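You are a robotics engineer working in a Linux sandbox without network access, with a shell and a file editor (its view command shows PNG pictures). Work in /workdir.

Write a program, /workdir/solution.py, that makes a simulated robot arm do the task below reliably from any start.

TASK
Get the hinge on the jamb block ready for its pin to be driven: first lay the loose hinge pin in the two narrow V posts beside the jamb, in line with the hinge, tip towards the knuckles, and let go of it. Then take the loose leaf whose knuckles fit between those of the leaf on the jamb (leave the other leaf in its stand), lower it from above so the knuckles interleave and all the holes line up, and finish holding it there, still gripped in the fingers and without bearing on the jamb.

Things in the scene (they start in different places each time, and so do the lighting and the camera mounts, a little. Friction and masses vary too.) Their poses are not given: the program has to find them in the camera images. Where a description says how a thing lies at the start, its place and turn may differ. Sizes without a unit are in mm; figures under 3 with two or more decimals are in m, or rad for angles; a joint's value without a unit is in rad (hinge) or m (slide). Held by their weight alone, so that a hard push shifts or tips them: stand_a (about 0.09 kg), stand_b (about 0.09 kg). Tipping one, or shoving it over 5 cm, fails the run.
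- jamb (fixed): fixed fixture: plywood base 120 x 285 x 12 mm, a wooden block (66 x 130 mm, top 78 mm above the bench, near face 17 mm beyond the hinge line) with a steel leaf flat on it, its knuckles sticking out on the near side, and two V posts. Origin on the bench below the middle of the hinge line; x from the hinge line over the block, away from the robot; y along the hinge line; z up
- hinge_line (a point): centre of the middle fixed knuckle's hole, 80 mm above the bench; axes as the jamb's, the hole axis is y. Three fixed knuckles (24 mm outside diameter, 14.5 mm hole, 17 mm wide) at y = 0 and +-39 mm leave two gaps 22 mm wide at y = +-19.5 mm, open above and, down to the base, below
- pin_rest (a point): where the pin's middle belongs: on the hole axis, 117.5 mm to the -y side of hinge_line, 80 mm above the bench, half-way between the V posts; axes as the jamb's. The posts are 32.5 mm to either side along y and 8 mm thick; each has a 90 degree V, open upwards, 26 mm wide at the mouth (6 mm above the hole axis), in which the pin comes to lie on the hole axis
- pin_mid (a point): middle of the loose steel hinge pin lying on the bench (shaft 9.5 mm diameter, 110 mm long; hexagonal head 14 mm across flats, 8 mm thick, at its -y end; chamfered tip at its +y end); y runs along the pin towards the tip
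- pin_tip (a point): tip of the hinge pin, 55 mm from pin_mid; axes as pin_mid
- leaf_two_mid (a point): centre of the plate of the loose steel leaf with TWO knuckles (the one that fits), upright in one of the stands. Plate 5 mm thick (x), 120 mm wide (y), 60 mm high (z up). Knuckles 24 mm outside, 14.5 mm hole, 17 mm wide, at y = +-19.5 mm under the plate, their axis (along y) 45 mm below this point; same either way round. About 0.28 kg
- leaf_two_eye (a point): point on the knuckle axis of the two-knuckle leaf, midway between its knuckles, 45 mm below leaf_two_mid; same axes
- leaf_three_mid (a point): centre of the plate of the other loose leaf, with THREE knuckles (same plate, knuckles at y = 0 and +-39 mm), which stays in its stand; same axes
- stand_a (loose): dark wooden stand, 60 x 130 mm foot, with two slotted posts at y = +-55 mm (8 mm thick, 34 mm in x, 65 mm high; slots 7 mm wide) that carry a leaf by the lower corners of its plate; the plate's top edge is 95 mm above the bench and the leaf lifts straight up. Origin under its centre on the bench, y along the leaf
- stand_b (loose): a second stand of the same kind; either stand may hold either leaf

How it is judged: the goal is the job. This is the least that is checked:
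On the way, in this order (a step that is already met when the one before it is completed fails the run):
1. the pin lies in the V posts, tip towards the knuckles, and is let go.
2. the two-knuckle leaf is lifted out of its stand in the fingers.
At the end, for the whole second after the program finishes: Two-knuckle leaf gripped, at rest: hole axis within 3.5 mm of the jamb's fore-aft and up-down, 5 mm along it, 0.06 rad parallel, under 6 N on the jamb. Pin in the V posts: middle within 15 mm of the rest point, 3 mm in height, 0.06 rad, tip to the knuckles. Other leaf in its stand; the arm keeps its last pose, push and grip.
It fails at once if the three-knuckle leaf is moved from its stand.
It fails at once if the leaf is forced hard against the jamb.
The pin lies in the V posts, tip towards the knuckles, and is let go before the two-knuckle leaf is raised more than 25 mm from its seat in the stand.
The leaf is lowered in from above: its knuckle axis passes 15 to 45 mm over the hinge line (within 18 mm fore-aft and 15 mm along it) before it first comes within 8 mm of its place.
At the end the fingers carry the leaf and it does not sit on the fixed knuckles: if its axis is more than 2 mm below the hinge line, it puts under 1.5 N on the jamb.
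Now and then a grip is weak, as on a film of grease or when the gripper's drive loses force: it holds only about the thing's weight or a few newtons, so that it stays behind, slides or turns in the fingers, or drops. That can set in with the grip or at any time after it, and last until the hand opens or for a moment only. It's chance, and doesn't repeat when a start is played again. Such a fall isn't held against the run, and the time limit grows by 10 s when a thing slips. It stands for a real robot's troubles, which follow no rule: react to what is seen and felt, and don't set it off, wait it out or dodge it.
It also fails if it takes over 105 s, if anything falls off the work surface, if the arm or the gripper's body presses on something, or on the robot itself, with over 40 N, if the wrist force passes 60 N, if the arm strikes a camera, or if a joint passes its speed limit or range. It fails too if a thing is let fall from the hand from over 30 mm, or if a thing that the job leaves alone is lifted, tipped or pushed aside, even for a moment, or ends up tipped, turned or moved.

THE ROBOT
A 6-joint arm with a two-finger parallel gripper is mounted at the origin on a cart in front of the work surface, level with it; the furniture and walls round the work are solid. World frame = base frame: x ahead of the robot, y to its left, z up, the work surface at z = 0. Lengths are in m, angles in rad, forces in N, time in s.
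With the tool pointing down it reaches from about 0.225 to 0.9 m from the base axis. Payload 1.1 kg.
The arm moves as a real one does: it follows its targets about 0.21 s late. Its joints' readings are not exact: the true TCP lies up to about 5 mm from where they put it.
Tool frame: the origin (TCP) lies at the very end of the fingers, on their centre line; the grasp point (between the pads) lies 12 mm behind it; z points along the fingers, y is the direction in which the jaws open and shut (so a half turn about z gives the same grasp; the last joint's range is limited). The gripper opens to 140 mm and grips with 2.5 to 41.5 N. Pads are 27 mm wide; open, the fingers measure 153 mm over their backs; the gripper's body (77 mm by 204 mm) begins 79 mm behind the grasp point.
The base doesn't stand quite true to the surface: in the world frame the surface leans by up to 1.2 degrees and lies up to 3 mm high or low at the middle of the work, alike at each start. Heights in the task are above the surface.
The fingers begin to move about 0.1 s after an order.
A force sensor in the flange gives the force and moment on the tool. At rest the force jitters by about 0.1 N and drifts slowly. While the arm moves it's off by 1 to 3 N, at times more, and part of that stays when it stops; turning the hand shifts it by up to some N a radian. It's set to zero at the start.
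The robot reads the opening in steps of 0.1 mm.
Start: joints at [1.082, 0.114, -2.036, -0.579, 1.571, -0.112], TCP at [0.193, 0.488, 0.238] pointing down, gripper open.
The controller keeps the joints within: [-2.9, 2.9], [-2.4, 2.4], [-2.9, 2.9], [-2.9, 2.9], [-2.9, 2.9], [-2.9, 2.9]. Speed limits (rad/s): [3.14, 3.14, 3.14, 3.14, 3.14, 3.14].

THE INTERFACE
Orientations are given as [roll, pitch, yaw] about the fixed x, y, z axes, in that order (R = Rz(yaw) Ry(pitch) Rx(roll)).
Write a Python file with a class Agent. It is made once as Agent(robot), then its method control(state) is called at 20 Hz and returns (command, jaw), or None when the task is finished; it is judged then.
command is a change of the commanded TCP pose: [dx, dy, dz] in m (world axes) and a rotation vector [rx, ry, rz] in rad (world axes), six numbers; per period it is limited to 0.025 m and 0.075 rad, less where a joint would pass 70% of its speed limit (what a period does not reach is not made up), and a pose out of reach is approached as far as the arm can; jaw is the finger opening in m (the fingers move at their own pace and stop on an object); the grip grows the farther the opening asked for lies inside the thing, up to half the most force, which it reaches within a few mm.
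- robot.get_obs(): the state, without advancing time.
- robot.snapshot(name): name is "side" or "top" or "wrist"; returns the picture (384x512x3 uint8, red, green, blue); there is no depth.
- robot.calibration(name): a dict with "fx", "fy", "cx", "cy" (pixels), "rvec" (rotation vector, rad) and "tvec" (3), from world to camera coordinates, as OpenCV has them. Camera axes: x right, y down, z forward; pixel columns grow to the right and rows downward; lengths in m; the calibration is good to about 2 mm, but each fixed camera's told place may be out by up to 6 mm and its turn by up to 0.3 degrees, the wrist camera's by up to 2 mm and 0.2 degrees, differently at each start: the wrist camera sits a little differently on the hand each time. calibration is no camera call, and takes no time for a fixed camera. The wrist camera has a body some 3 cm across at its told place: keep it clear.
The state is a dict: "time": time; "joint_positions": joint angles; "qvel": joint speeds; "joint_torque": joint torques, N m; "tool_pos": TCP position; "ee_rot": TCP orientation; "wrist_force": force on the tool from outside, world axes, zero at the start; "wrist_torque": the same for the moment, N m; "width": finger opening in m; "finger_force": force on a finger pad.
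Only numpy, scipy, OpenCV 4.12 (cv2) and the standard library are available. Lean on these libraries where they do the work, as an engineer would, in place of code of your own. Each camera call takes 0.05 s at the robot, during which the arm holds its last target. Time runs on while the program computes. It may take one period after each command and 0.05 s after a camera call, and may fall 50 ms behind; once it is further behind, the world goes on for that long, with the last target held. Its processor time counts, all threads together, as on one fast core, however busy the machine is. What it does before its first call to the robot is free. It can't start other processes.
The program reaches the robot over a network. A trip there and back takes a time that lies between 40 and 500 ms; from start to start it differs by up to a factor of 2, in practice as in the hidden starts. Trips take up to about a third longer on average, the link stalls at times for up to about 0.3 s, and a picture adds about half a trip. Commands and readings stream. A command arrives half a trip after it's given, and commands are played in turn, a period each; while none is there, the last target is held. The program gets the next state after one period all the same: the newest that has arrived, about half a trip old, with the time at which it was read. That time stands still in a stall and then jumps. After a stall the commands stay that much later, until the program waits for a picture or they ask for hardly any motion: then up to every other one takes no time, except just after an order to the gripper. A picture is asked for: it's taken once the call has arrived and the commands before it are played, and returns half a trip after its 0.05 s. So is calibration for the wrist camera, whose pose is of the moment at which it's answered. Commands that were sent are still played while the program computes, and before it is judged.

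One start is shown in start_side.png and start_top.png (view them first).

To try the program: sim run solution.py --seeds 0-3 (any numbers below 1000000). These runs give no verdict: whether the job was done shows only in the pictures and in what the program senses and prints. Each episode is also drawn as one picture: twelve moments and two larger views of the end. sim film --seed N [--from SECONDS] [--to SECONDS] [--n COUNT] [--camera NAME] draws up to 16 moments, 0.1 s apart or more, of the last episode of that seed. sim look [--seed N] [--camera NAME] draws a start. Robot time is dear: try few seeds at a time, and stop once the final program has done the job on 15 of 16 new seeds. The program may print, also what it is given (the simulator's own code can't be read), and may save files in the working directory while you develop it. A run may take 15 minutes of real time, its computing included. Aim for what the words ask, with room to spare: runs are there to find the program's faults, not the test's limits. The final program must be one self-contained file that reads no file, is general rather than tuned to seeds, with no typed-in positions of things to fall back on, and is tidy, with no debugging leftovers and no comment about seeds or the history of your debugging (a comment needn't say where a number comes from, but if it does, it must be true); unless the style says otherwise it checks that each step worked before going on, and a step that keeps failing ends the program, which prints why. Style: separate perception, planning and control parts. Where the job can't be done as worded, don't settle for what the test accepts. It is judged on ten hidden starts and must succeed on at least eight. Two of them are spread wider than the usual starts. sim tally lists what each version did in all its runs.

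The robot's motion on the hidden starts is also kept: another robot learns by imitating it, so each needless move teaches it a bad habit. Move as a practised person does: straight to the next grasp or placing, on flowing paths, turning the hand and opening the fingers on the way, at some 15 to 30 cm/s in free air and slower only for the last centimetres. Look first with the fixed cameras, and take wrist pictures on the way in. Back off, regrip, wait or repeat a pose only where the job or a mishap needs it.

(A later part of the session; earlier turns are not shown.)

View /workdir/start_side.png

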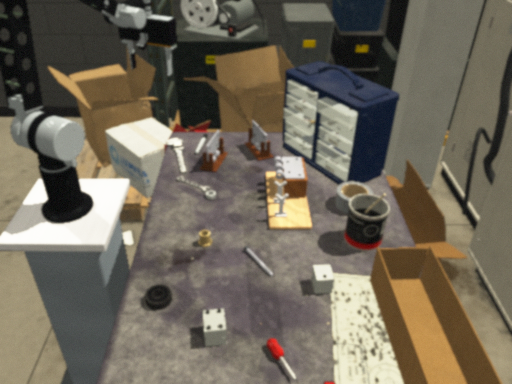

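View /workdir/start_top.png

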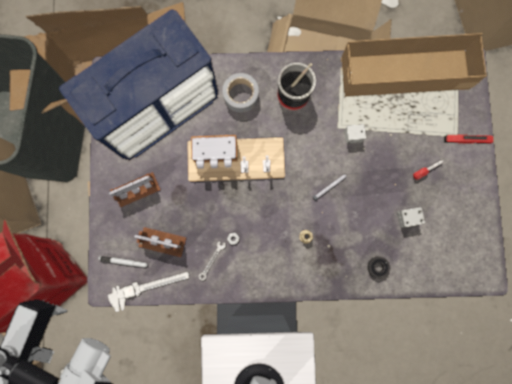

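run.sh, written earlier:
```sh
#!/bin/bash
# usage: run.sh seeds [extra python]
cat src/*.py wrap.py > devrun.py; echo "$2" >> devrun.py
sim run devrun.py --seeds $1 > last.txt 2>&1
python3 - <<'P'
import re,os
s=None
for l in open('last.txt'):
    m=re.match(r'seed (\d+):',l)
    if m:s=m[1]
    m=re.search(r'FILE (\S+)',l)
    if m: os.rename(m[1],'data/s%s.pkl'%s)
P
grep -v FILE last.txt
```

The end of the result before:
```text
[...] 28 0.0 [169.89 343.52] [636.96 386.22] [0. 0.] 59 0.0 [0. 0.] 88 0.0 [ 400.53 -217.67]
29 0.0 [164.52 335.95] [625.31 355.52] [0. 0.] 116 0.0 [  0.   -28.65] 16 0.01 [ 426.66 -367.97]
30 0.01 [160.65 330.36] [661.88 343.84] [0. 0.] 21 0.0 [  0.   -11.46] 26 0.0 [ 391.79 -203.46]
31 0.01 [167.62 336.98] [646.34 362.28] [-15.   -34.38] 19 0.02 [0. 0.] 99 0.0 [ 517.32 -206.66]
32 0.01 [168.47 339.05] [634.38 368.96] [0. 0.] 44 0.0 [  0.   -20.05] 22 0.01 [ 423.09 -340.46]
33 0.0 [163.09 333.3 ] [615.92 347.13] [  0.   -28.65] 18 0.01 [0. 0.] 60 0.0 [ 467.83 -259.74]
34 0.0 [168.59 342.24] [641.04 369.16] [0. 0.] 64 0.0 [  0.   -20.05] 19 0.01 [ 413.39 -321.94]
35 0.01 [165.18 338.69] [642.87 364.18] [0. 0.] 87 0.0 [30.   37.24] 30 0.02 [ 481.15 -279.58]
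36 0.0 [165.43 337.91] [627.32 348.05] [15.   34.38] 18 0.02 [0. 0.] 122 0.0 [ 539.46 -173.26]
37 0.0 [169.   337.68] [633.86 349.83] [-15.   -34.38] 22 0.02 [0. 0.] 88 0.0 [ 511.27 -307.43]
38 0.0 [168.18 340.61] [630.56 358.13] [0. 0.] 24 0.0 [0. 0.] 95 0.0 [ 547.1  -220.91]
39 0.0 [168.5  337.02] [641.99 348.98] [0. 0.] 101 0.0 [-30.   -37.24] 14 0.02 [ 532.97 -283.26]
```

```bash
cd /workdir; cat > t8.py <<'E'
exec(open('dev2.py').read())
for f in sorted(glob.glob('data/g_*.pkl')):
    g=pickle.load(open(f,'rb'));cal=g['top_cal'];v=View(g['top'],cal,campose(cal))
    C=find_cabinet(v);P=C[0].model.points;print(cv2.boxPoints(cv2.minAreaRect(np.float32(P[:,:2]*1e3))).round().tolist(),show(find_stands(v)[0].pose))
E
python3 t8.py; ./run.sh 2,31,36,37 PROBE=1
```

```text
[[656.0, 367.0], [852.0, 84.0], [991.0, 181.0], [794.0, 463.0]] [643.66 185.71   0.     0.     0.    -1.99]
[[661.0, 371.0], [855.0, 87.0], [995.0, 182.0], [802.0, 466.0]] [487.58 397.32   0.     0.     0.    30.24]
[[651.0, 376.0], [846.0, 93.0], [986.0, 190.0], [791.0, 473.0]] [638.85 175.28  -0.02   0.    -0.     2.81]
[[661.0, 374.0], [858.0, 89.0], [999.0, 187.0], [801.0, 472.0]] [605.17 378.61  -0.     0.    -0.    -8.31]
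seed 2: ran (31.47 s, 1.18 s of it while the program computed)
  peaks (forces smoothed over 0.04 s; joint_speed as a share of its limit): {'wrist_N': 26.54, 'joint_speed': 0.51}
  printed:
    0.9 top pin=[ 423.5  -291.83    5.97   -1.26    0.02   59.33] stand=[605.13 378.72   0.     0.    -0.    -8.32] head=0.35 q [0.9  0.88 0.91 0.9 ]
    leafgrip [  0.   -30.   -10.   180.   -37.24  90.  ] gap 7
    6.3 pin pin=[ 414.95 -293.9    -2.15   -1.26    0.02   59.18] d=[-6.14  6.47 -0.15] head=0.65 mount=[  83.27   18.97 -173.67] q [0.85 0.87 0.87]
    11.9 posts jamb=[661.85   1.73  -0.33   0.55   0.41 -11.3 ] s=0.49 d=[  0.03  -5.82   0.49 -11.99] err=[  6.1   -1.27  41.72 -12.48  -0.43  -0.77] lag=[-0.18  0.02 -0.26] Fz=-0.48 q [0.41 0.49 0.5  0.39]
    17.6 check ok=1 q [0.76 0.87]
    18.6 leaf stand=[598.36 372.04   0.77   0.57   0.37  -8.05] rel=[ 0.02 -2.59 72.94  0.   -0.2  -0.09] q [0.95 0.89]
    24.2 hinge jamb=[663.35  -0.09  -2.05   0.72   0.35 -11.73] s=0.96 d=[ 0.04  1.55 -7.01 -0.36] err=[-32.15   3.89  56.5   -0.58   0.04   0.46] lag=[ 0.03  0.39 -0.18] Fz=-2.22 q [0.9  0.96]
    27.3 hinge jamb=[663.38   0.52  -1.86   0.94   0.28 -11.76] s=0.91 d=[ 0.02  0.01  0.06 -0.01] err=[ 0.12 -0.19  0.19 -0.28  0.04  0.03] lag=[-0.07  0.15 -0.46] Fz=-2.26 q [0.89 0.91]
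    Done: the pin lies in the posts and the leaf is held in line with the hinge.
    probe: contact after 3.1 mm
seed 31: ran (33.56 s, 1.07 s of it while the program computed)
  peaks (forces smoothed over 0.04 s; joint_speed as a share of its limit): {'wrist_N': 5.49, 'joint_speed': 0.22}
  printed:
    0.8 top pin=[ 549.34 -216.35    5.96   -1.26    0.03   50.7 ] stand=[589.79 305.4   -0.02   0.     0.    10.46] head=0.24 q [0.91 0.89 0.88 0.96]
    leafgrip [  0.   -15.   -10.   180.   -34.38  90.  ] gap 17
    6.3 pin pin=[ 539.72 -221.03   12.96   -1.25    0.03   51.  ] d=[-9.72  4.33  0.3 ] head=0.65 mount=[  80.77   17.85 -173.03] q [0.88 0.92 0.91]
    Trying again: the fingers got no firm grip on the pin.
    11.3 pin pin=[ 539.56 -220.43   10.38   -1.25    0.03   50.86] d=[ 0.36  0.56 -0.14] head=0.61 mount=[  80.77   17.85 -173.03] q [0.9 0.9]
    Trying again: the fingers got no firm grip on the pin.
    16.4 pin pin=[ 539.43 -220.13    9.16   -1.25    0.03   50.87] d=[0.16 0.32 0.01] head=0.6 mount=[  80.77   17.85 -173.03] q [0.89 0.89]
    Trying again: the fingers got no firm grip on the pin.
    21.5 pin pin=[ 535.71 -227.72   25.13   -1.25   -0.02   48.71] d=[-8.25 -2.26 -2.16] head=0.66 mount=[  80.77   17.85 -173.03] q [0.9  0.89]
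    Stopped: the fingers got no firm grip on the pin.
    probe: contact after 12.9 mm
seed 36: ran (25.99 s, 1.05 s of it while the program computed)
  peaks (forces smoothed over 0.04 s; joint_speed as a share of its limit): {'wrist_N': 13.64, 'joint_speed': 0.33}
  printed:
    0.6 top pin=[359.51 364.84   5.98  -1.26   0.07 169.89] stand=[584.48 317.31  -0.02   0.     0.    28.98] head=0.33 q [0.91 0.76 0.94 0.91]
    leafgrip [  0.    30.   -10.   180.    37.24  90.  ] gap 29
    5.3 pin pin=[364.94 365.89  15.16  -1.26   0.07 169.45] d=[-5.18 -2.19 -0.43] head=0.77 mount=[  81.49   18.41 -174.32] q [0.89 0.6  0.65]
    Trying again: the fingers got no firm grip on the pin.
    10.1 pin pin=[364.43 365.5   23.31  -1.26   0.06 169.4 ] d=[ 0.42  0.29 -0.05] head=0.72 mount=[  81.49   18.41 -174.32] q [0.83 0.81]
    Trying again: the fingers got no firm grip on the pin.
    14.9 pin pin=[364.35 365.6   23.06  -1.27   0.07 169.55] d=[ 0.1  -0.07  0.15] head=0.71 mount=[  81.49   18.41 -174.32] q [0.72 0.72]
    Trying again: the fingers got no firm grip on the pin.
    19.9 pin pin=[364.25 365.4   23.31  -1.27   0.07 169.48] d=[ 0.06  0.21 -0.07] head=0.73 mount=[  81.49   18.41 -174.32] q [0.72 0.76]
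    Stopped: the fingers got no firm grip on the pin.
    probe: contact after 1.2 mm
seed 37: ran (30.43 s, 0.97 s of it while the program computed)
  peaks (forces smoothed over 0.04 s; joint_speed as a share of its limit): {'wrist_N': 6.24, 'joint_speed': 0.47}
  printed:
    0.7 top pin=[ 561.65 -301.69    6.1    -1.26    0.04  109.96] stand=[595.57 344.12  -0.     0.    -0.   -11.01] head=0.33 q [0.84 0.88 0.89 0.96]
    leafgrip [  0.   -15.   -10.   180.   -34.38  90.  ] gap 21
    6.1 pin pin=[ 552.64 -305.89    0.83   -1.26    0.05  110.37] d=[-0.86 10.01  0.41] head=0.74 mount=[  82.31   19.75 -174.43] q [0.88 0.91 0.92]
    11.9 posts jamb=[577.27  73.36  -0.35   0.55   0.16   6.15] s=0.97 d=[-0.01  0.32 -0.03  0.79] err=[ 7.72  3.48 41.01  0.29 -0.22 -0.63] lag=[-0.13 -0.11 -0.35] Fz=-1.07 q [0.94 0.97]
    17.2 check ok=1 q [0.78 0.89]
    18.2 leaf stand=[590.1  338.27  -0.4    0.49   0.31 -10.93] rel=[-0.08 -0.36 65.06 -0.01 -0.37  0.08] q [0.92 0.94]
    23.4 hinge jamb=[579.84  72.27  -0.97   0.62   0.11   5.77] s=0.96 d=[ 0.06 -0.73  2.29  0.06] err=[-32.67   1.6   64.39  -0.04   0.07   0.41] lag=[-0.24  0.34 -0.51] Fz=-3.68 q [0.96 0.96]
    26.3 hinge jamb=[579.79  72.45  -1.19   0.6   -0.05   5.91] s=0.93 d=[ 0.04 -0.23  0.37  0.11] err=[ 0.13 -0.27  0.84  0.1   0.17 -0.12] lag=[-0.17  0.08 -0.55] Fz=-2.88 q [0.88 0.93]
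    Done: the pin lies in the posts and the leaf is held in line with the hinge.
    probe: contact after 3.3 mm
seed 2 drawn, picture: /workdir/pics/film_14_2.png
seed 31 drawn, picture: /workdir/pics/film_14_31.png
seed 36 drawn, picture: /workdir/pics/film_14_36.png
seed 37 drawn, picture: /workdir/pics/film_14_37.png
4 run
```

```bash
cd /workdir; cat > ov2.py <<'E'
exec(open('dev2.py').read())
import sys
ims=[]
for s in sys.argv[1].split(','):
  d=pickle.load(open(f'data/s{s}.pkl','rb'))
  for n in [n for n in d['notes'] if n['name']=='pin'][:1]:
    p=d['pics'][n['pic']];v=WristView(p['im'],d['wrist'],inv(n['tool'])@n['cam'],n['tool'],p['obs']['width'])
    o=draw(v,p['im'],[Body(PIN,n['pin'])],v.hand,k=6,crop=(205,110,255,305)).copy();cv2.putText(o,s,(2,14),0,.5,(0,255,255));ims.append(o)
tile(ims,W=2100)
E
python3 ov2.py 0,1,2,3,31,36,37; cp a.png b.png; python3 ov.py 2,37 leaf,posts,hinge 3
```

View /workdir/b.png

View /workdir/a.png

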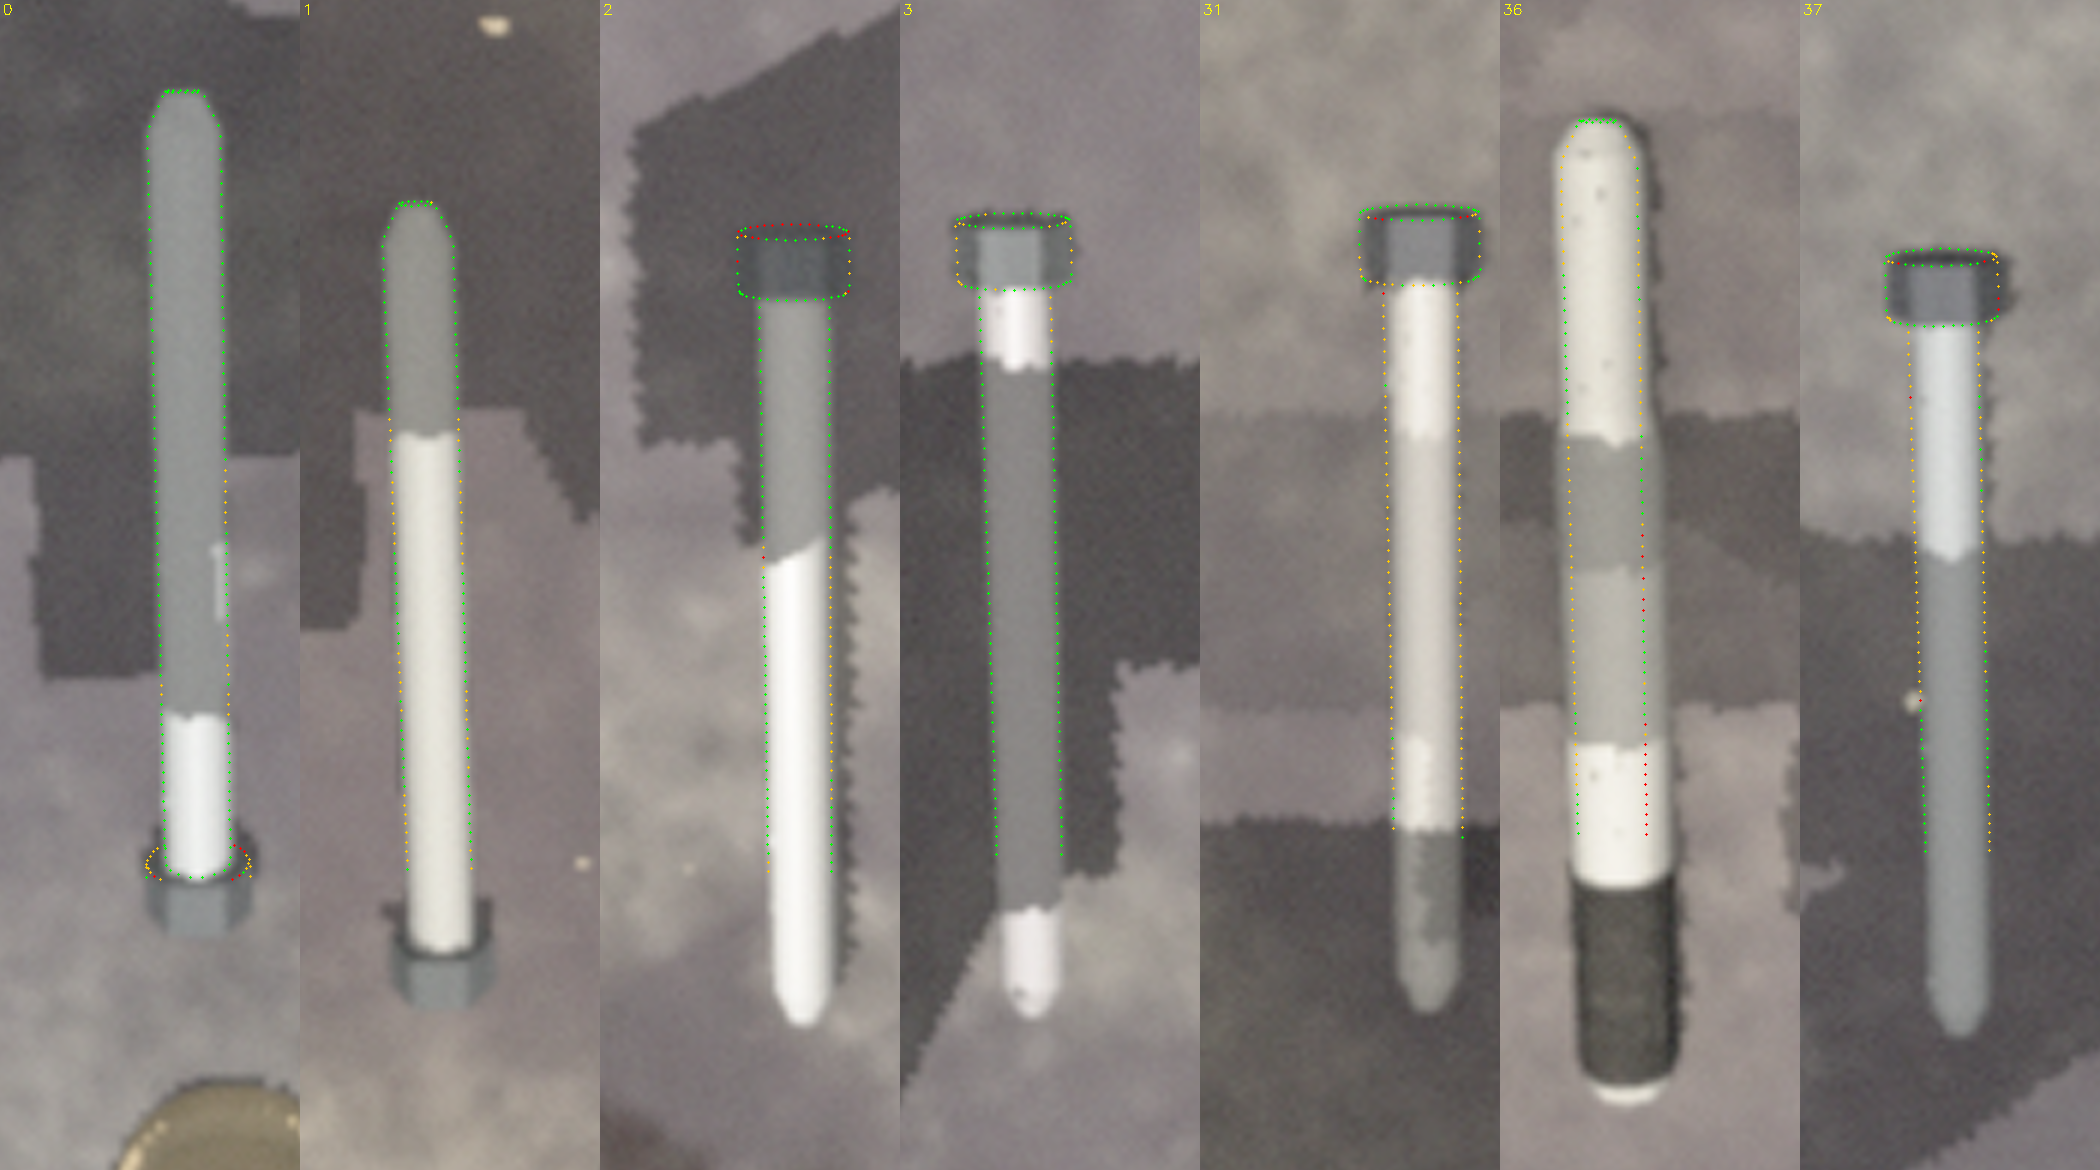

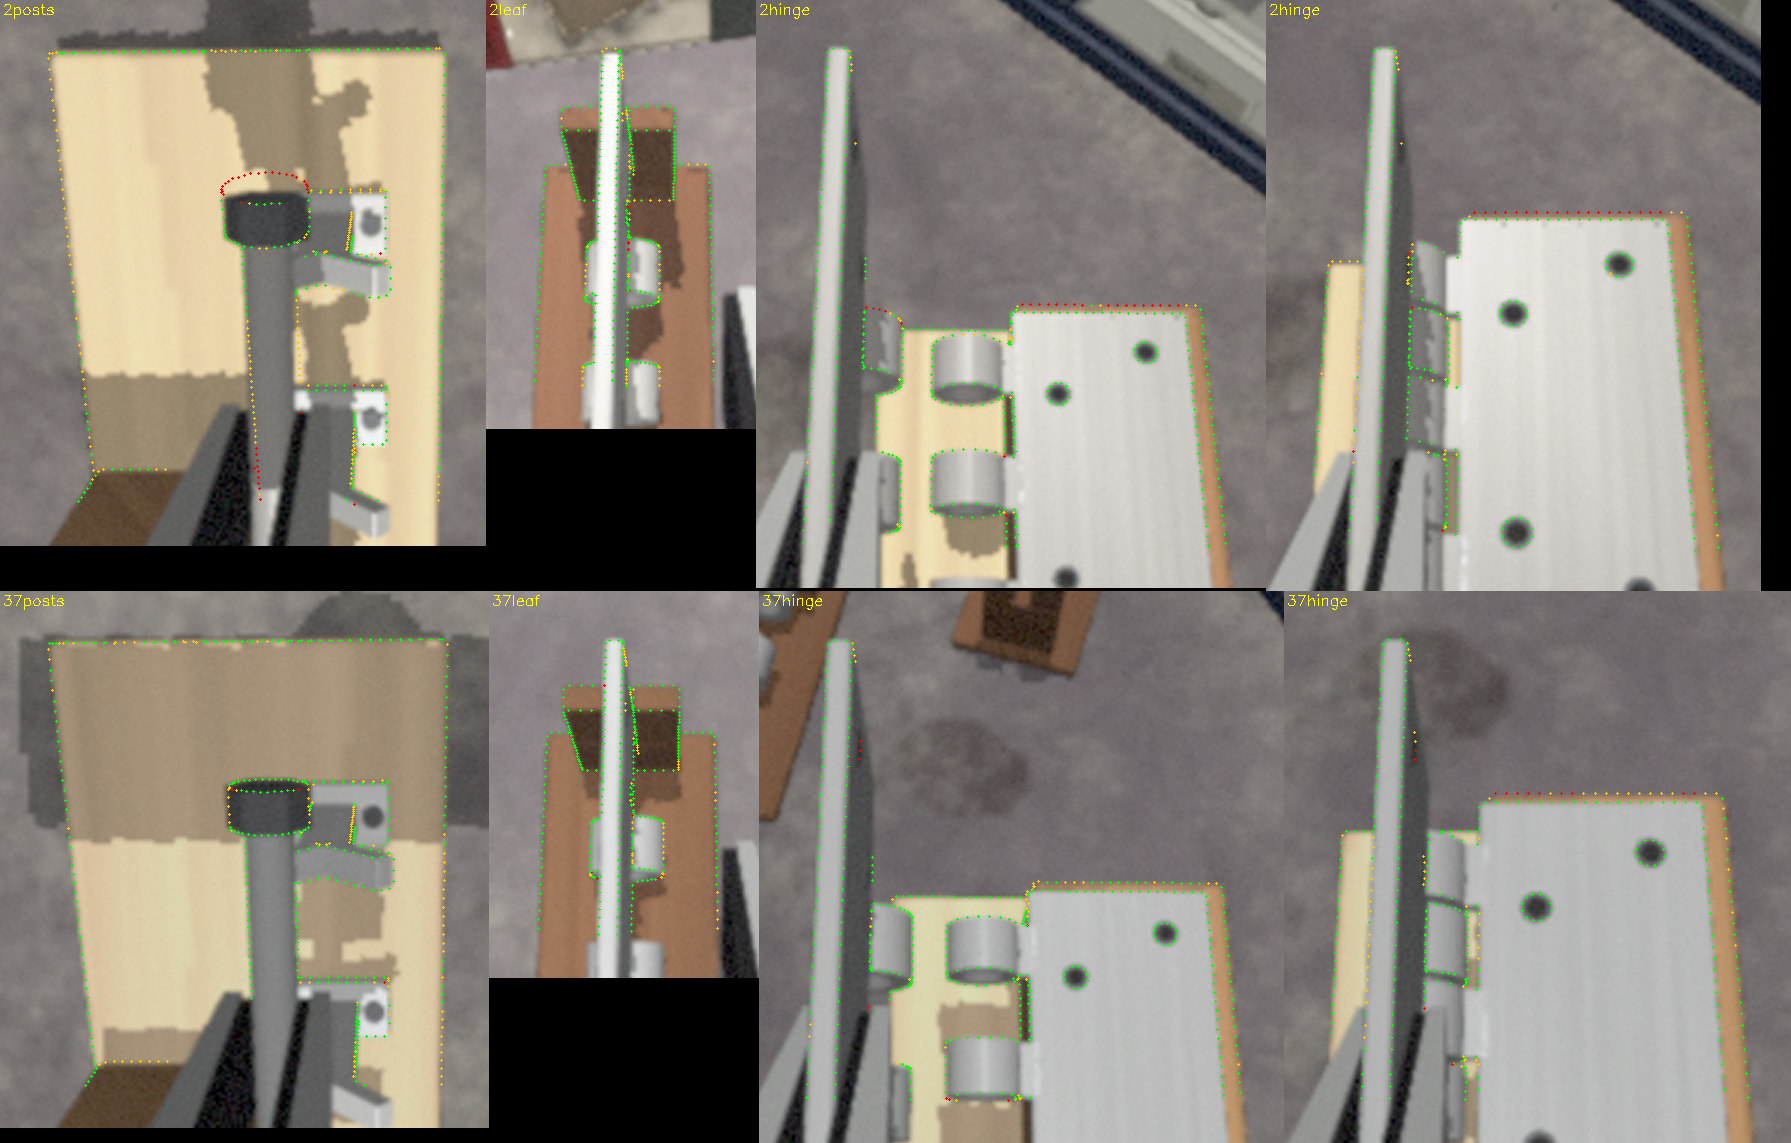

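```bash
cd /workdir; python3 - <<'E'
s=open('src/1_models.py').read()
a=s.index('def fingers_model');b=s.index('JAMB, STAND, PIN =')
s=s[:a]+'''def hand_model(opening, body):
    """The fingers without their pads, and the boxes of the body, in the tool frame."""
    parts = [(box(*ranges), BLACK) for ranges in body]
    for side in (1, -1):
        inner, tip, root, slide = side * (opening / MM / 2 + np.array([2.6, 6.5, 15, 46]))
        parts += [(np.r_[box((-13, 13), (inner, tip), (0,)), box((-16, 16), (inner, root), (-88,))], GREY),
                  (box((-17, 17), (inner, slide), (-95, -84)), GREY)]
    return Model(parts, 8 * MM)


BODY_IN_PICTURE = [((-38.5, 38.5), (-102, 102), (-150, -130)), ((-38.5, 20), (-102, 102), (-130, -95))]
BODY_AND_CAMERA = [((-38.5, 38.5), (-102, 102), (-175, -91)), ((61, 101), (-2, 38), (-195, -155))]

'''+s[b:]
s=s.replace("circle(7.6, sides=12)","circle(8.08, sides=6)").replace("(-0.5, -0.05), (-1.5","(-0.35, -0.1), (-1.5")
open('src/1_models.py','w').write(s)
s=open('src/4_wrist.py').read()
s=s.replace("Body(fingers_model(opening), tool)","Body(hand_model(opening, BODY_IN_PICTURE), tool)")
s=s.replace("""    leaf, support = measure(view, Body(LEAF_TWO, stand.pose @ LEAF_SEAT), [stand], 0.003, (0.002, 0.003, 0.0004, 0.002, 0.03, 0.015))""","""    seat, others = stand.pose @ LEAF_SEAT, [stand, *view.hand]
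    leaf = search(view, Body(LEAF_TWO, seat), others, grid(span(0.002, 0.001), span(0.008, 0.001)))
    leaf, support = refine(view, leaf, others, seat, (0.002, 0.005, 0.0004, 0.002, 0.03, 0.015))""")
open('src/4_wrist.py','w').write(s)
s=open('src/5_plan.py').read()
s=s.replace("fingers_model(LOOK_OPENING), fingers_model(GRASP_OPENING)","hand_model(LOOK_OPENING, BODY_AND_CAMERA), hand_model(GRASP_OPENING, BODY_AND_CAMERA)")
open('src/5_plan.py','w').write(s)
E
for s in $(seq 40 99); do p=$(sim look --seed $s --camera top | sed 's/picture: //'); cp $p looks/top_$s.png; done
cat > t9.py <<'E'
exec(open('dev2.py').read())
g=pickle.load(open(sorted(glob.glob('data/g_*.pkl'))[2],'rb'));cal=g['top_cal']
src=open('src/3_top.py').read();a=src.index('def find_pin');b=src.index('    for pose, score in chart.peaks(score_at')
exec(src[a:b].replace('find_pin','cands')+"    return chart.peaks(score_at, np.arange(0, np.pi, np.pi / 40), 8, 0.04)")
V=[(s,View(cv2.imread(f'looks/top_{s}.png')[...,::-1].copy(),cal,campose(cal))) for s in range(10,100)]
d=pickle.load(open('data/s36.pkl','rb'));V.append((36,View(d['pics'][0]['im'],d['top'],campose(d['top']))))
rows={'pin':[],'pen':[],'other':[]}
for s,v in V:
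    S=find_stands(v);med=np.median(BenchMap(v,0,.02).looks,axis=(0,1))
    for pose,sc in cands(v,S):
        if sc<.08 or not all(abs(apply(inv(stand.pose), pose[:3,3])[:2] / (0.035, 0.05)).max() > 1 for stand in S): continue
        p,q=settle_on_bench(v,Body(PIN,pose@PIN_ON_BENCH));x,y=p.position[:2]
        cap=min(v.mean_looks(T,(-3,3),(-76,-66))[0]-np.mean([v.mean_looks(T,xx,(-76,-66))[0] for xx in((-17,-13),(13,17))]) for T in (p.pose,p.pose@HALF_TURN))
        ab=min(v.mean_looks(T,(-3,3),(-76,-66))[0] for T in (p.pose,p.pose@HALF_TURN))-med[0]
        k='pen' if abs(x-.35)<.05 and abs(y-.365)<.05 else 'pin' if y<-.1 and q>.7 and sc>.15 else 'other'
        rows[k].append((s,x*1e3,y*1e3,sc,q,cap,ab))
for k,r in rows.items():
    r=np.array(r);print(k,len(r),len(set(r[:,0])));print(np.percentile(r,[0,3,50,97,100],axis=0))
print(np.array(rows['other']));print(np.array(rows['pen'])[np.argsort([-x[3] for x in rows['pen']])[:8]])
E
python3 t9.py
```

```text
pin 91 90
[[  10.    340.61 -387.02    0.23    0.8    -0.17   -0.52]
 [  12.7   360.27 -354.2     0.28    0.8    -0.1    -0.37]
 [  54.    450.91 -273.59    0.4     0.85   -0.03   -0.12]
 [  96.3   554.11 -161.74    0.53    0.96    0.04    0.05]
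 [  99.    574.92 -126.23    0.6     0.98    0.06    0.09]]
pen 91 90
[[ 10.   322.99 335.83   0.12   0.82  -0.63  -0.83]
 [ 12.7  326.03 343.97   0.15   0.83  -0.57  -0.6 ]
 [ 54.   348.53 363.86   0.25   0.87  -0.5   -0.5 ]
 [ 96.3  371.73 388.28   0.44   0.9   -0.34  -0.38]
 [ 99.   374.88 393.94   0.47   0.93  -0.28  -0.29]]
other 349 90
[[  10.    258.69 -264.28    0.08    0.24   -0.87   -1.42]
 [  12.    271.7  -178.58    0.09    0.39   -0.4    -1.05]
 [  52.    346.88  268.32    0.16    0.72    0.01   -0.07]
 [  97.    881.31  338.34    0.28    0.78    0.35    0.52]
 [  99.    892.12  437.9     0.45    0.8     0.47    0.57]]
[[ 10.   295.38 284.38 ...   0.71   0.23   0.51]
 [ 10.   344.74 143.48 ...   0.72   0.02  -0.07]
 [ 10.   708.13 354.66 ...   0.36  -0.02  -0.33]
 ...
 [ 36.   714.34 318.84 ...   0.75  -0.41  -0.6 ]
 [ 36.   355.34 126.08 ...   0.7    0.01  -0.06]
 [ 36.   307.46 244.97 ...   0.76   0.06  -0.01]]
[[ 25.   367.03 377.25   0.47   0.84  -0.29  -0.38]
 [ 87.   359.15 378.72   0.47   0.83  -0.41  -0.49]
 [ 76.   368.67 355.66   0.46   0.85  -0.36  -0.45]
 [ 68.   339.58 370.8    0.44   0.84  -0.38  -0.41]
 [ 44.   348.11 347.72   0.43   0.82  -0.45  -0.5 ]
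 [ 56.   336.69 366.33   0.41   0.86  -0.5   -0.52]
 [ 11.   331.86 364.97   0.4    0.86  -0.51  -0.5 ]
 [ 45.   332.64 366.8    0.4    0.83  -0.48  -0.49]]
```

```bash
cd /workdir; python3 - <<'E'
s=open('src/3_top.py').read()
a=s.index('def find_pin(');b=s.index('def pin_lies_in_posts')
s=s[:a]+'''def overhang(view, pose):
    """How much something stands out from the bench just beyond either end of a pin at this pose."""
    beyond = (-76, -67)
    return max(abs(view.mean_looks(end, (-3, 3), beyond)[0]
                   - np.mean([view.mean_looks(end, x, beyond)[0] for x in ((-17, -13), (13, 17))]))
               for end in (pose, pose @ HALF_TURN))


def find_pin(view, ruled_out):
    """The loose pin: a bright, colourless bar of the right size that, unlike a pen or a tool, has nothing on its ends."""
    chart = BenchMap(view, PIN_ON_BENCH[2, 3], 2.5 * MM)
    brightness, warmth = cv2.split(chart.looks - chart.bench_looks)
    light = cv2.GaussianBlur(brightness - 1.5 * np.maximum(warmth, 0), (0, 0), 0.7)

    def score_at(yaw):
        across, along = frame(rotvec=(0, 0, yaw))[:2, :2].T
        ridge = light - np.maximum(np.maximum(chart.shifted(light, 11 * across), chart.shifted(light, -11 * across)), -0.3)
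        shaft = np.array([chart.shifted(ridge, distance * along) for distance in span(48, 12)])
        beyond = np.maximum(chart.shifted(ridge, 70 * along), chart.shifted(ridge, -70 * along))
        return (shaft.min(axis=0) + 0.3 * shaft.mean(axis=0) - np.maximum(beyond, 0)) * chart.in_view

    rivals = []
    for pose, score in chart.peaks(score_at, np.arange(0, np.pi, np.pi / 40), 7, 0.04):
        if all(norm(pose[:2, 3] - place[:2]) > 0.04 for place in ruled_out):
            pin, support = settle_on_bench(view, Body(PIN, pose @ PIN_ON_BENCH))
            rivals.append((min(score, 0.35) + support - 2 * max(0, overhang(view, pin.pose) - 0.12), pin))
    merit, pin = max(rivals, key=lambda rival: rival[0], default=(0, None))
    if merit < 0.8:
        raise Mishap("the pin is not to be seen")
    return head_first(view, pin)


'''+s[b:]
s=s.replace('''        self.rgb, self.looks = sample(view.rgb, pixels), sample(view.looks, pixels)
''','''        self.rgb, self.looks = sample(view.rgb, pixels), sample(view.looks, pixels)
        self.in_view = cv2.inRange(pixels, (0, 0), view.size.astype(float)) > 0
        self.bench_looks = np.median(self.looks[self.in_view][::7], axis=0)
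''').replace("np.median(BenchMap(view, 0, 0.02).looks, axis=(0, 1))","BenchMap(view, 0, 0.01).bench_looks")
open('src/3_top.py','w').write(s)
E
cat > t9.py <<'E'
exec(open('dev2.py').read())
g=pickle.load(open(sorted(glob.glob('data/g_*.pkl'))[2],'rb'));cal=g['top_cal']
src=open('src/3_top.py').read();a=src.index('def find_pin');b=src.index('    merit, pin =')
exec(src[a:b].replace('find_pin','cands')+"    return sorted(rivals,key=lambda r:-r[0])")
V=[(s,View(cv2.imread(f'looks/top_{s}.png')[...,::-1].copy(),cal,campose(cal))) for s in range(10,100)]
rows=[]
for s,v in V:
    S=find_stands(v);J=find_jamb(v);t=time.time();r=cands(v,[(x.pose@LEAF_SEAT)[:3,3] for x in S]);t=time.time()-t
    rows.append((s,r[0][0],r[0][1].position[1],r[1][0],*r[1][1].position[:2],t,*[two_knuckle_evidence(v,x.pose@LEAF_SEAT,[x]) for x in S],settle_on_bench(v,J)[1],len(find_cabinet(v))))
rows=np.array(rows);print(np.percentile(rows,[0,3,50,97,100],axis=0));print(rows[np.argsort(rows[:,1]-rows[:,3])[:6]])
for s in (0,1,2,3,31,36,37):
  d=pickle.load(open(f'data/s{s}.pkl','rb'));top=Body(PIN,d['notes'][0]['pin'])
  for n in [n for n in d['notes'] if n['name']=='pin'][:2]:
    p=d['pics'][n['pic']];v=WristView(p['im'],d['wrist'],inv(n['tool'])@n['cam'],n['tool'],p['obs']['width'])
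    b=measure_pin(v,top,Body(JAMB,frame((0,0,-1))));x,y,z=b.position*1e3;r=cands(v,[])
    print(s,show(b.pose),'resid z %.1f'%(z-6-(-1.2-.003*(x-550)+.0089*y)),'overhang %.2f'%overhang(v,b.pose),'wrist find',[(round(m,2),round(norm(q.position-b.position)*1e3)) for m,q in r[:2]])
E
python3 t9.py
```

```text
[[10.    1.07 -0.39  0.45  0.32  0.1   0.18  0.7  -1.13  0.62  1.  ]
 [12.67  1.11 -0.35  0.68  0.32  0.11  0.18  0.72 -1.13  0.63  1.  ]
 [54.5   1.2  -0.27  0.89  0.34  0.13  0.19  0.91 -0.95  0.77  1.  ]
 [96.33  1.31 -0.17  0.95  0.39  0.37  0.22  1.11 -0.78  0.82  1.  ]
 [99.    1.32 -0.13  1.12  0.69  0.39  0.22  1.18 -0.05  0.84  1.  ]]
[[71.    1.19 -0.27  1.12  0.69  0.18  0.19  0.85 -0.05  0.78  1.  ]
 [43.    1.08 -0.27  0.91  0.35  0.12  0.19  1.02 -0.94  0.79  1.  ]
 [19.    1.1  -0.26  0.91  0.34  0.13  0.2   0.96 -0.98  0.77  1.  ]
 [88.    1.14 -0.27  0.94  0.33  0.13  0.19  0.9  -0.84  0.79  1.  ]
 [26.    1.07 -0.25  0.88  0.33  0.13  0.19  0.87 -0.98  0.81  1.  ]
 [81.    1.13 -0.19  0.92  0.35  0.12  0.21  0.86 -0.93  0.74  1.  ]]
0 [ 456.7  -233.79    2.73   -1.26    0.02  176.47] resid z -0.3 overhang 0.17 wrist find [(np.float64(1.16), 2), (np.float64(0.36), 94)]
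1 [ 544.39 -379.42   -1.31   -1.26    0.03    5.94] resid z -2.7 overhang 0.12 wrist find [(np.float64(1.24), 8), (np.float64(0.22), 217)]
2 [ 415.38 -294.46    2.33   -1.26    0.02   59.27] resid z -0.3 overhang 0.04 wrist find [(np.float64(1.29), 3), (np.float64(0.17), 156)]
3 [ 471.65 -370.17    1.36   -1.28   -0.02   71.23] resid z -0.4 overhang 0.01 wrist find [(np.float64(1.25), 4), (np.float64(0.31), 187)]
31 [ 539.07 -220.04    2.59   -1.25    0.03   50.74] resid z -0.3 overhang 0.01 wrist find [(np.float64(1.31), 3), (np.float64(0.47), 80)]
31 [ 539.38 -219.71    4.08   -1.26    0.03   50.68] resid z 1.2 overhang 0.01 wrist find [(np.float64(1.31), 2), (np.float64(0.51), 163)]
Traceback (most recent call last):
  File "/workdir/t9.py", line 15, in <module>
    b=measure_pin(v,top,Body(JAMB,frame((0,0,-1))));x,y,z=b.position*1e3;r=cands(v,[])
  File "<string>", line 582, in measure_pin
Mishap: the pin is not under the hand
```

```bash
cd /workdir; cat > t10.py <<'E'
exec(open('dev2.py').read())
import sys
ims=[]
for s in sys.argv[1].split(','):
  d=pickle.load(open(f'data/s{s}.pkl','rb'));top=Body(PIN,d['notes'][0]['pin'])
  for n in [n for n in d['notes'] if n['name']=='pin'][:2]:
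    p=d['pics'][n['pic']];v=WristView(p['im'],d['wrist'],inv(n['tool'])@n['cam'],n['tool'],p['obs']['width'])
    b=measure_pin(v,top,Body(JAMB,frame((0,0,-1))));x,y,z=b.position*1e3
    print(s,show(b.pose),'resid z %.1f'%(z-6-(-1.2-.003*(x-550)+.0089*y)),'cam at','tip' if (inv(b.pose)@v.pose)[1,3]>0 else 'head')
    E=[]
    for yy in (-56,52):
        u,w=v.project(apply(b.pose,[0,yy*MM,0])).astype(int);E.append(draw(v,p['im'],[b],v.hand,k=8,crop=(u-17,w-17,u+17,w+17)))
    o=np.vstack(E);cv2.putText(o,s,(2,14),0,.5,(0,255,255));ims.append(o)
if len(sys.argv)>2:
    g=pickle.load(open(sorted(glob.glob('data/g_*.pkl'))[2],'rb'));cal=g['top_cal'];im=cv2.imread('looks/top_71.png')[...,::-1].copy();v=View(im,cal,campose(cal));S=find_stands(v)
    ims.append(draw(v,im,S,k=3,crop=(50,60,350,300)))
tile(ims)
E
python3 t10.py 0,1,2,3,31,37 1
```

View /workdir/a.png

```text
0 [ 456.7  -233.79    2.73   -1.26    0.02  176.47] resid z -0.3 cam at tip
1 [ 544.39 -379.42   -1.31   -1.26    0.03    5.94] resid z -2.7 cam at tip
2 [ 415.38 -294.46    2.33   -1.26    0.02   59.27] resid z -0.3 cam at head
3 [ 471.65 -370.17    1.36   -1.28   -0.02   71.23] resid z -0.4 cam at head
31 [ 539.07 -220.04    2.59   -1.25    0.03   50.74] resid z -0.3 cam at head
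31 [ 539.38 -219.71    4.08   -1.26    0.03   50.68] resid z 1.2 cam at head
37 [ 552.69 -305.97    0.82   -1.26    0.04  109.83] resid z -1.3 cam at head
```

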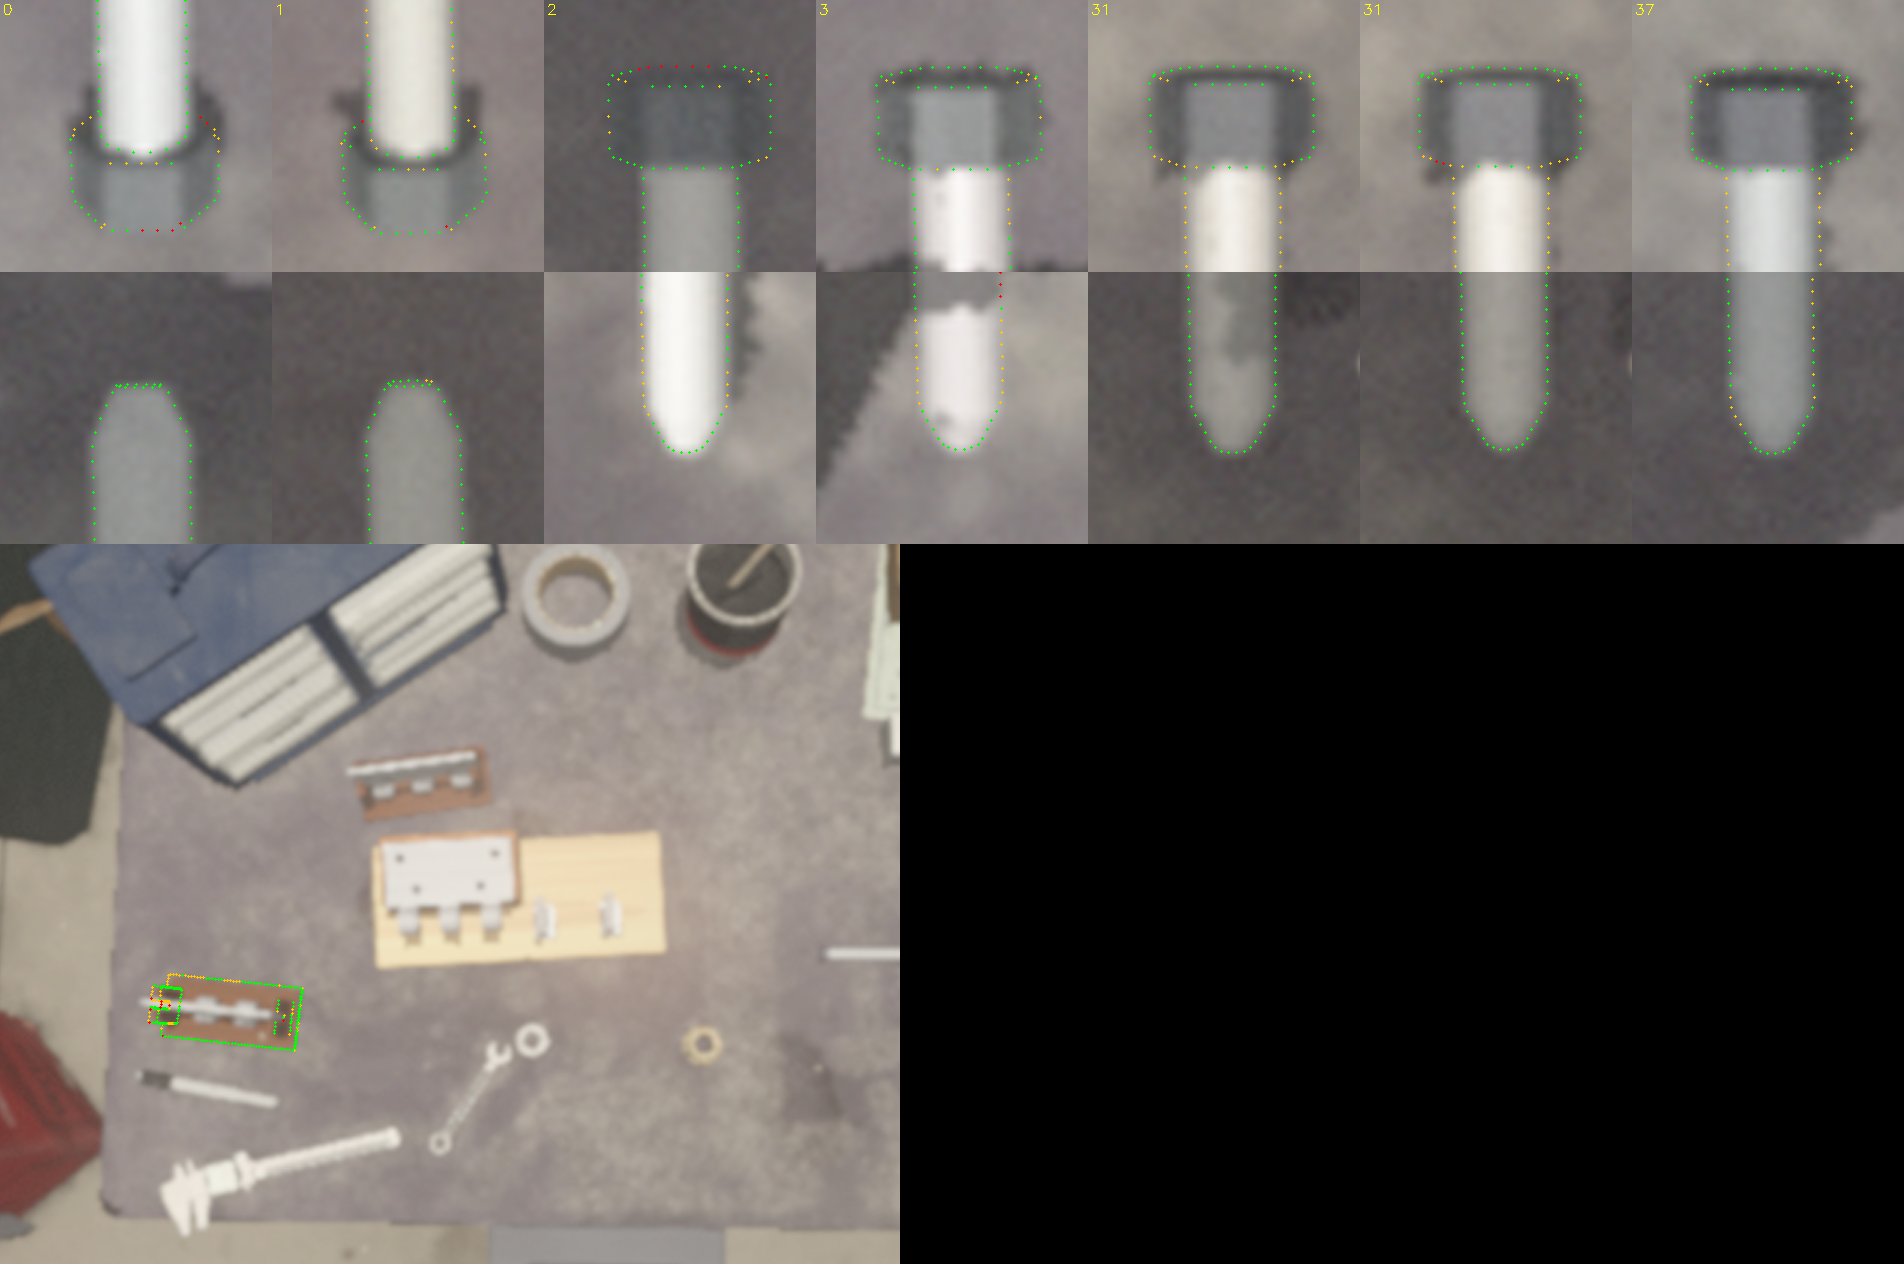

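```bash
cd /workdir; python3 - <<'E'
s=open('src/3_top.py').read()
a=s.index('def find_stands(');b=s.index('def find_cabinet')
s=s[:a]+'''def find_stands(view):
    """The two stands, first the one whose leaf has two knuckles. Dark wood counts only if knuckles show against it."""
    chart = BenchMap(view, 10 * MM, 5 * MM)
    dark_wood = wood_masks(chart)[1]
    patches = [((-48, 48), (-83, 83), -1), ((-33, 33), (-68, 68), 0), ((-30, 30), (-65, 65), 1)]
    rivals = []
    for pose, score in chart.peaks(lambda yaw: chart.match(dark_wood, patches, yaw), span(np.pi / 2, 0.13), 4, 0.06):
        stand = Body(STAND, pose)
        for _ in range(2):
            stand, _ = settle_on_bench(view, stand, [Body(LEAF_TWO, stand.pose @ LEAF_SEAT)])
        rivals.append((stand, score, two_knuckle_evidence(view, stand.pose @ LEAF_SEAT, [stand])))
        if len(rivals) == 2 and rivals[0][2] * rivals[1][2] < -0.3:
            break
    two, three = (max(rivals, key=lambda rival: rival[1] + sign * rival[2]) for sign in (1, -1))
    if two[2] <= 0 or three[2] >= 0:
        raise Mishap("the two leaves in their stands are not to be seen from above")
    return [two[0], three[0]]


'''+s[b:]
s=s.replace("ramp(yellowness, 0.03, 0.12) * ramp(redness, 0.12, 0.25) * ramp(redness, 0.8, 0.6))","ramp(yellowness, 0.03, 0.1) * ramp(redness - 0.5 * yellowness, 0.04, 0.13) * ramp(redness, 0.8, 0.6))")
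s=s.replace("found.append((frame((x, y, 0), (0, 0, yaws[scores[:, row, column].argmax()])), score))","yaw = yaws[scores[:, row, column].argmax()]\n            found.append((frame((x, y, 0), BENCH_LEAN) @ frame(rotvec=(0, 0, yaw)), score))")
s=s.replace("FLAT_ON_BENCH = (0.01,","BENCH_LEAN = (0.011, 0.004, 0)      # the bench's lean against the arm's base, measured with the wrist camera\nFLAT_ON_BENCH = (0.01,")
open('src/3_top.py','w').write(s)
E
cat > t9.py <<'E'
exec(open('dev2.py').read())
g=pickle.load(open(sorted(glob.glob('data/g_*.pkl'))[2],'rb'));cal=g['top_cal']
src=open('src/3_top.py').read();a=src.index('def find_pin');b=src.index('    merit, pin =')
exec(src[a:b].replace('find_pin','cands')+"    return sorted(rivals,key=lambda r:-r[0])")
V=[(int(f[10:-4]),View(cv2.imread(f)[...,::-1].copy(),cal,campose(cal))) for f in glob.glob('looks/top_*.png')]
rows=[]
for s,v in V:
    t=time.time();S=find_stands(v);J=find_jamb(v);r=cands(v,[(x.pose@LEAF_SEAT)[:3,3] for x in S]);t=time.time()-t
    C=find_cabinet(v);gr=choose_leaf_grip(S[0].pose@LEAF_SEAT,C,[J,Body(LEAF_THREE,S[1].pose@LEAF_SEAT)])
    rows.append((s,r[0][0],r[0][1].position[1],r[1][0],t,*[two_knuckle_evidence(v,x.pose@LEAF_SEAT,[x]) for x in S],settle_on_bench(v,J)[1],*J.position[:2],show(J.pose)[5],*S[0].position[:2],show(S[0].pose)[5],show(gr)[4],clearance(NARROW_HAND,[S[0].pose@LEAF_SEAT@gr],C)*1e3))
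rows=np.array(rows);print(np.percentile(rows,[0,3,50,97,100],axis=0));print(rows[np.argsort(rows[:,-1])[:8]]);print(np.mean(abs(rows[:,-2])>1))
E
for s in $(seq 100 169); do p=$(sim look --seed $s --camera top | sed 's/picture: //'); cp $p looks/top_$s.png; done; rm pics/look_*; python3 t9.py
```

```text
[[ 10.     1.04  -0.4    0.45   0.4    0.72  -1.21   0.63   0.45  -0.11 -16.47   0.39   0.13 -38.19 -37.24 -17.62]
 [ 14.77   1.08  -0.36   0.61   0.41   0.76  -1.12   0.66   0.47  -0.06 -15.27   0.4    0.15 -32.6  -34.38  16.24]
 [ 89.5    1.2   -0.27   0.89   0.43   0.94  -0.95   0.78   0.57   0.02  -1.95   0.51   0.27  -3.73   0.    48.21]
 [164.23   1.31  -0.16   0.95   0.49   1.14  -0.79   0.83   0.66   0.14  11.72   0.6    0.4   27.84  28.65 119.84]
 [169.     1.32  -0.13   1.07   0.52   1.2   -0.7    0.86   0.69   0.16  13.43   0.66   0.43  37.71  37.24 161.91]]
[[165.     1.17  -0.35   0.93   0.45   1.13  -0.95   0.76   0.66  -0.04  10.77   0.65   0.25  21.58 -37.24 -17.62]
 [169.     1.32  -0.21   0.82   0.46   1.2   -0.85   0.7    0.51   0.11   3.46   0.62   0.27  28.33  37.24 -12.55]
 [156.     1.2   -0.27   0.86   0.49   1.12  -1.     0.78   0.63   0.03 -13.4    0.6    0.27  25.12  37.24  -8.71]
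 [155.     1.31  -0.3    0.45   0.44   1.01  -0.93   0.81   0.56   0.06   1.13   0.59   0.34   8.05  37.24  10.41]
 [ 36.     1.11  -0.17   0.91   0.41   1.17  -1.02   0.78   0.57   0.09  -3.78   0.56   0.3   28.09  34.38  16.24]
 [ 62.     1.21  -0.16   0.83   0.42   0.8   -0.92   0.77   0.46   0.11  -8.17   0.54   0.32 -10.45 -20.05  16.24]
 [141.     1.29  -0.31   0.9    0.44   0.82  -0.93   0.73   0.53   0.08 -11.31   0.51   0.39   6.59 -11.46  16.26]
 [154.     1.21  -0.26   0.76   0.43   0.75  -1.08   0.8    0.6    0.12 -11.6    0.52   0.35  -3.19 -11.46  16.69]]
0.275
```

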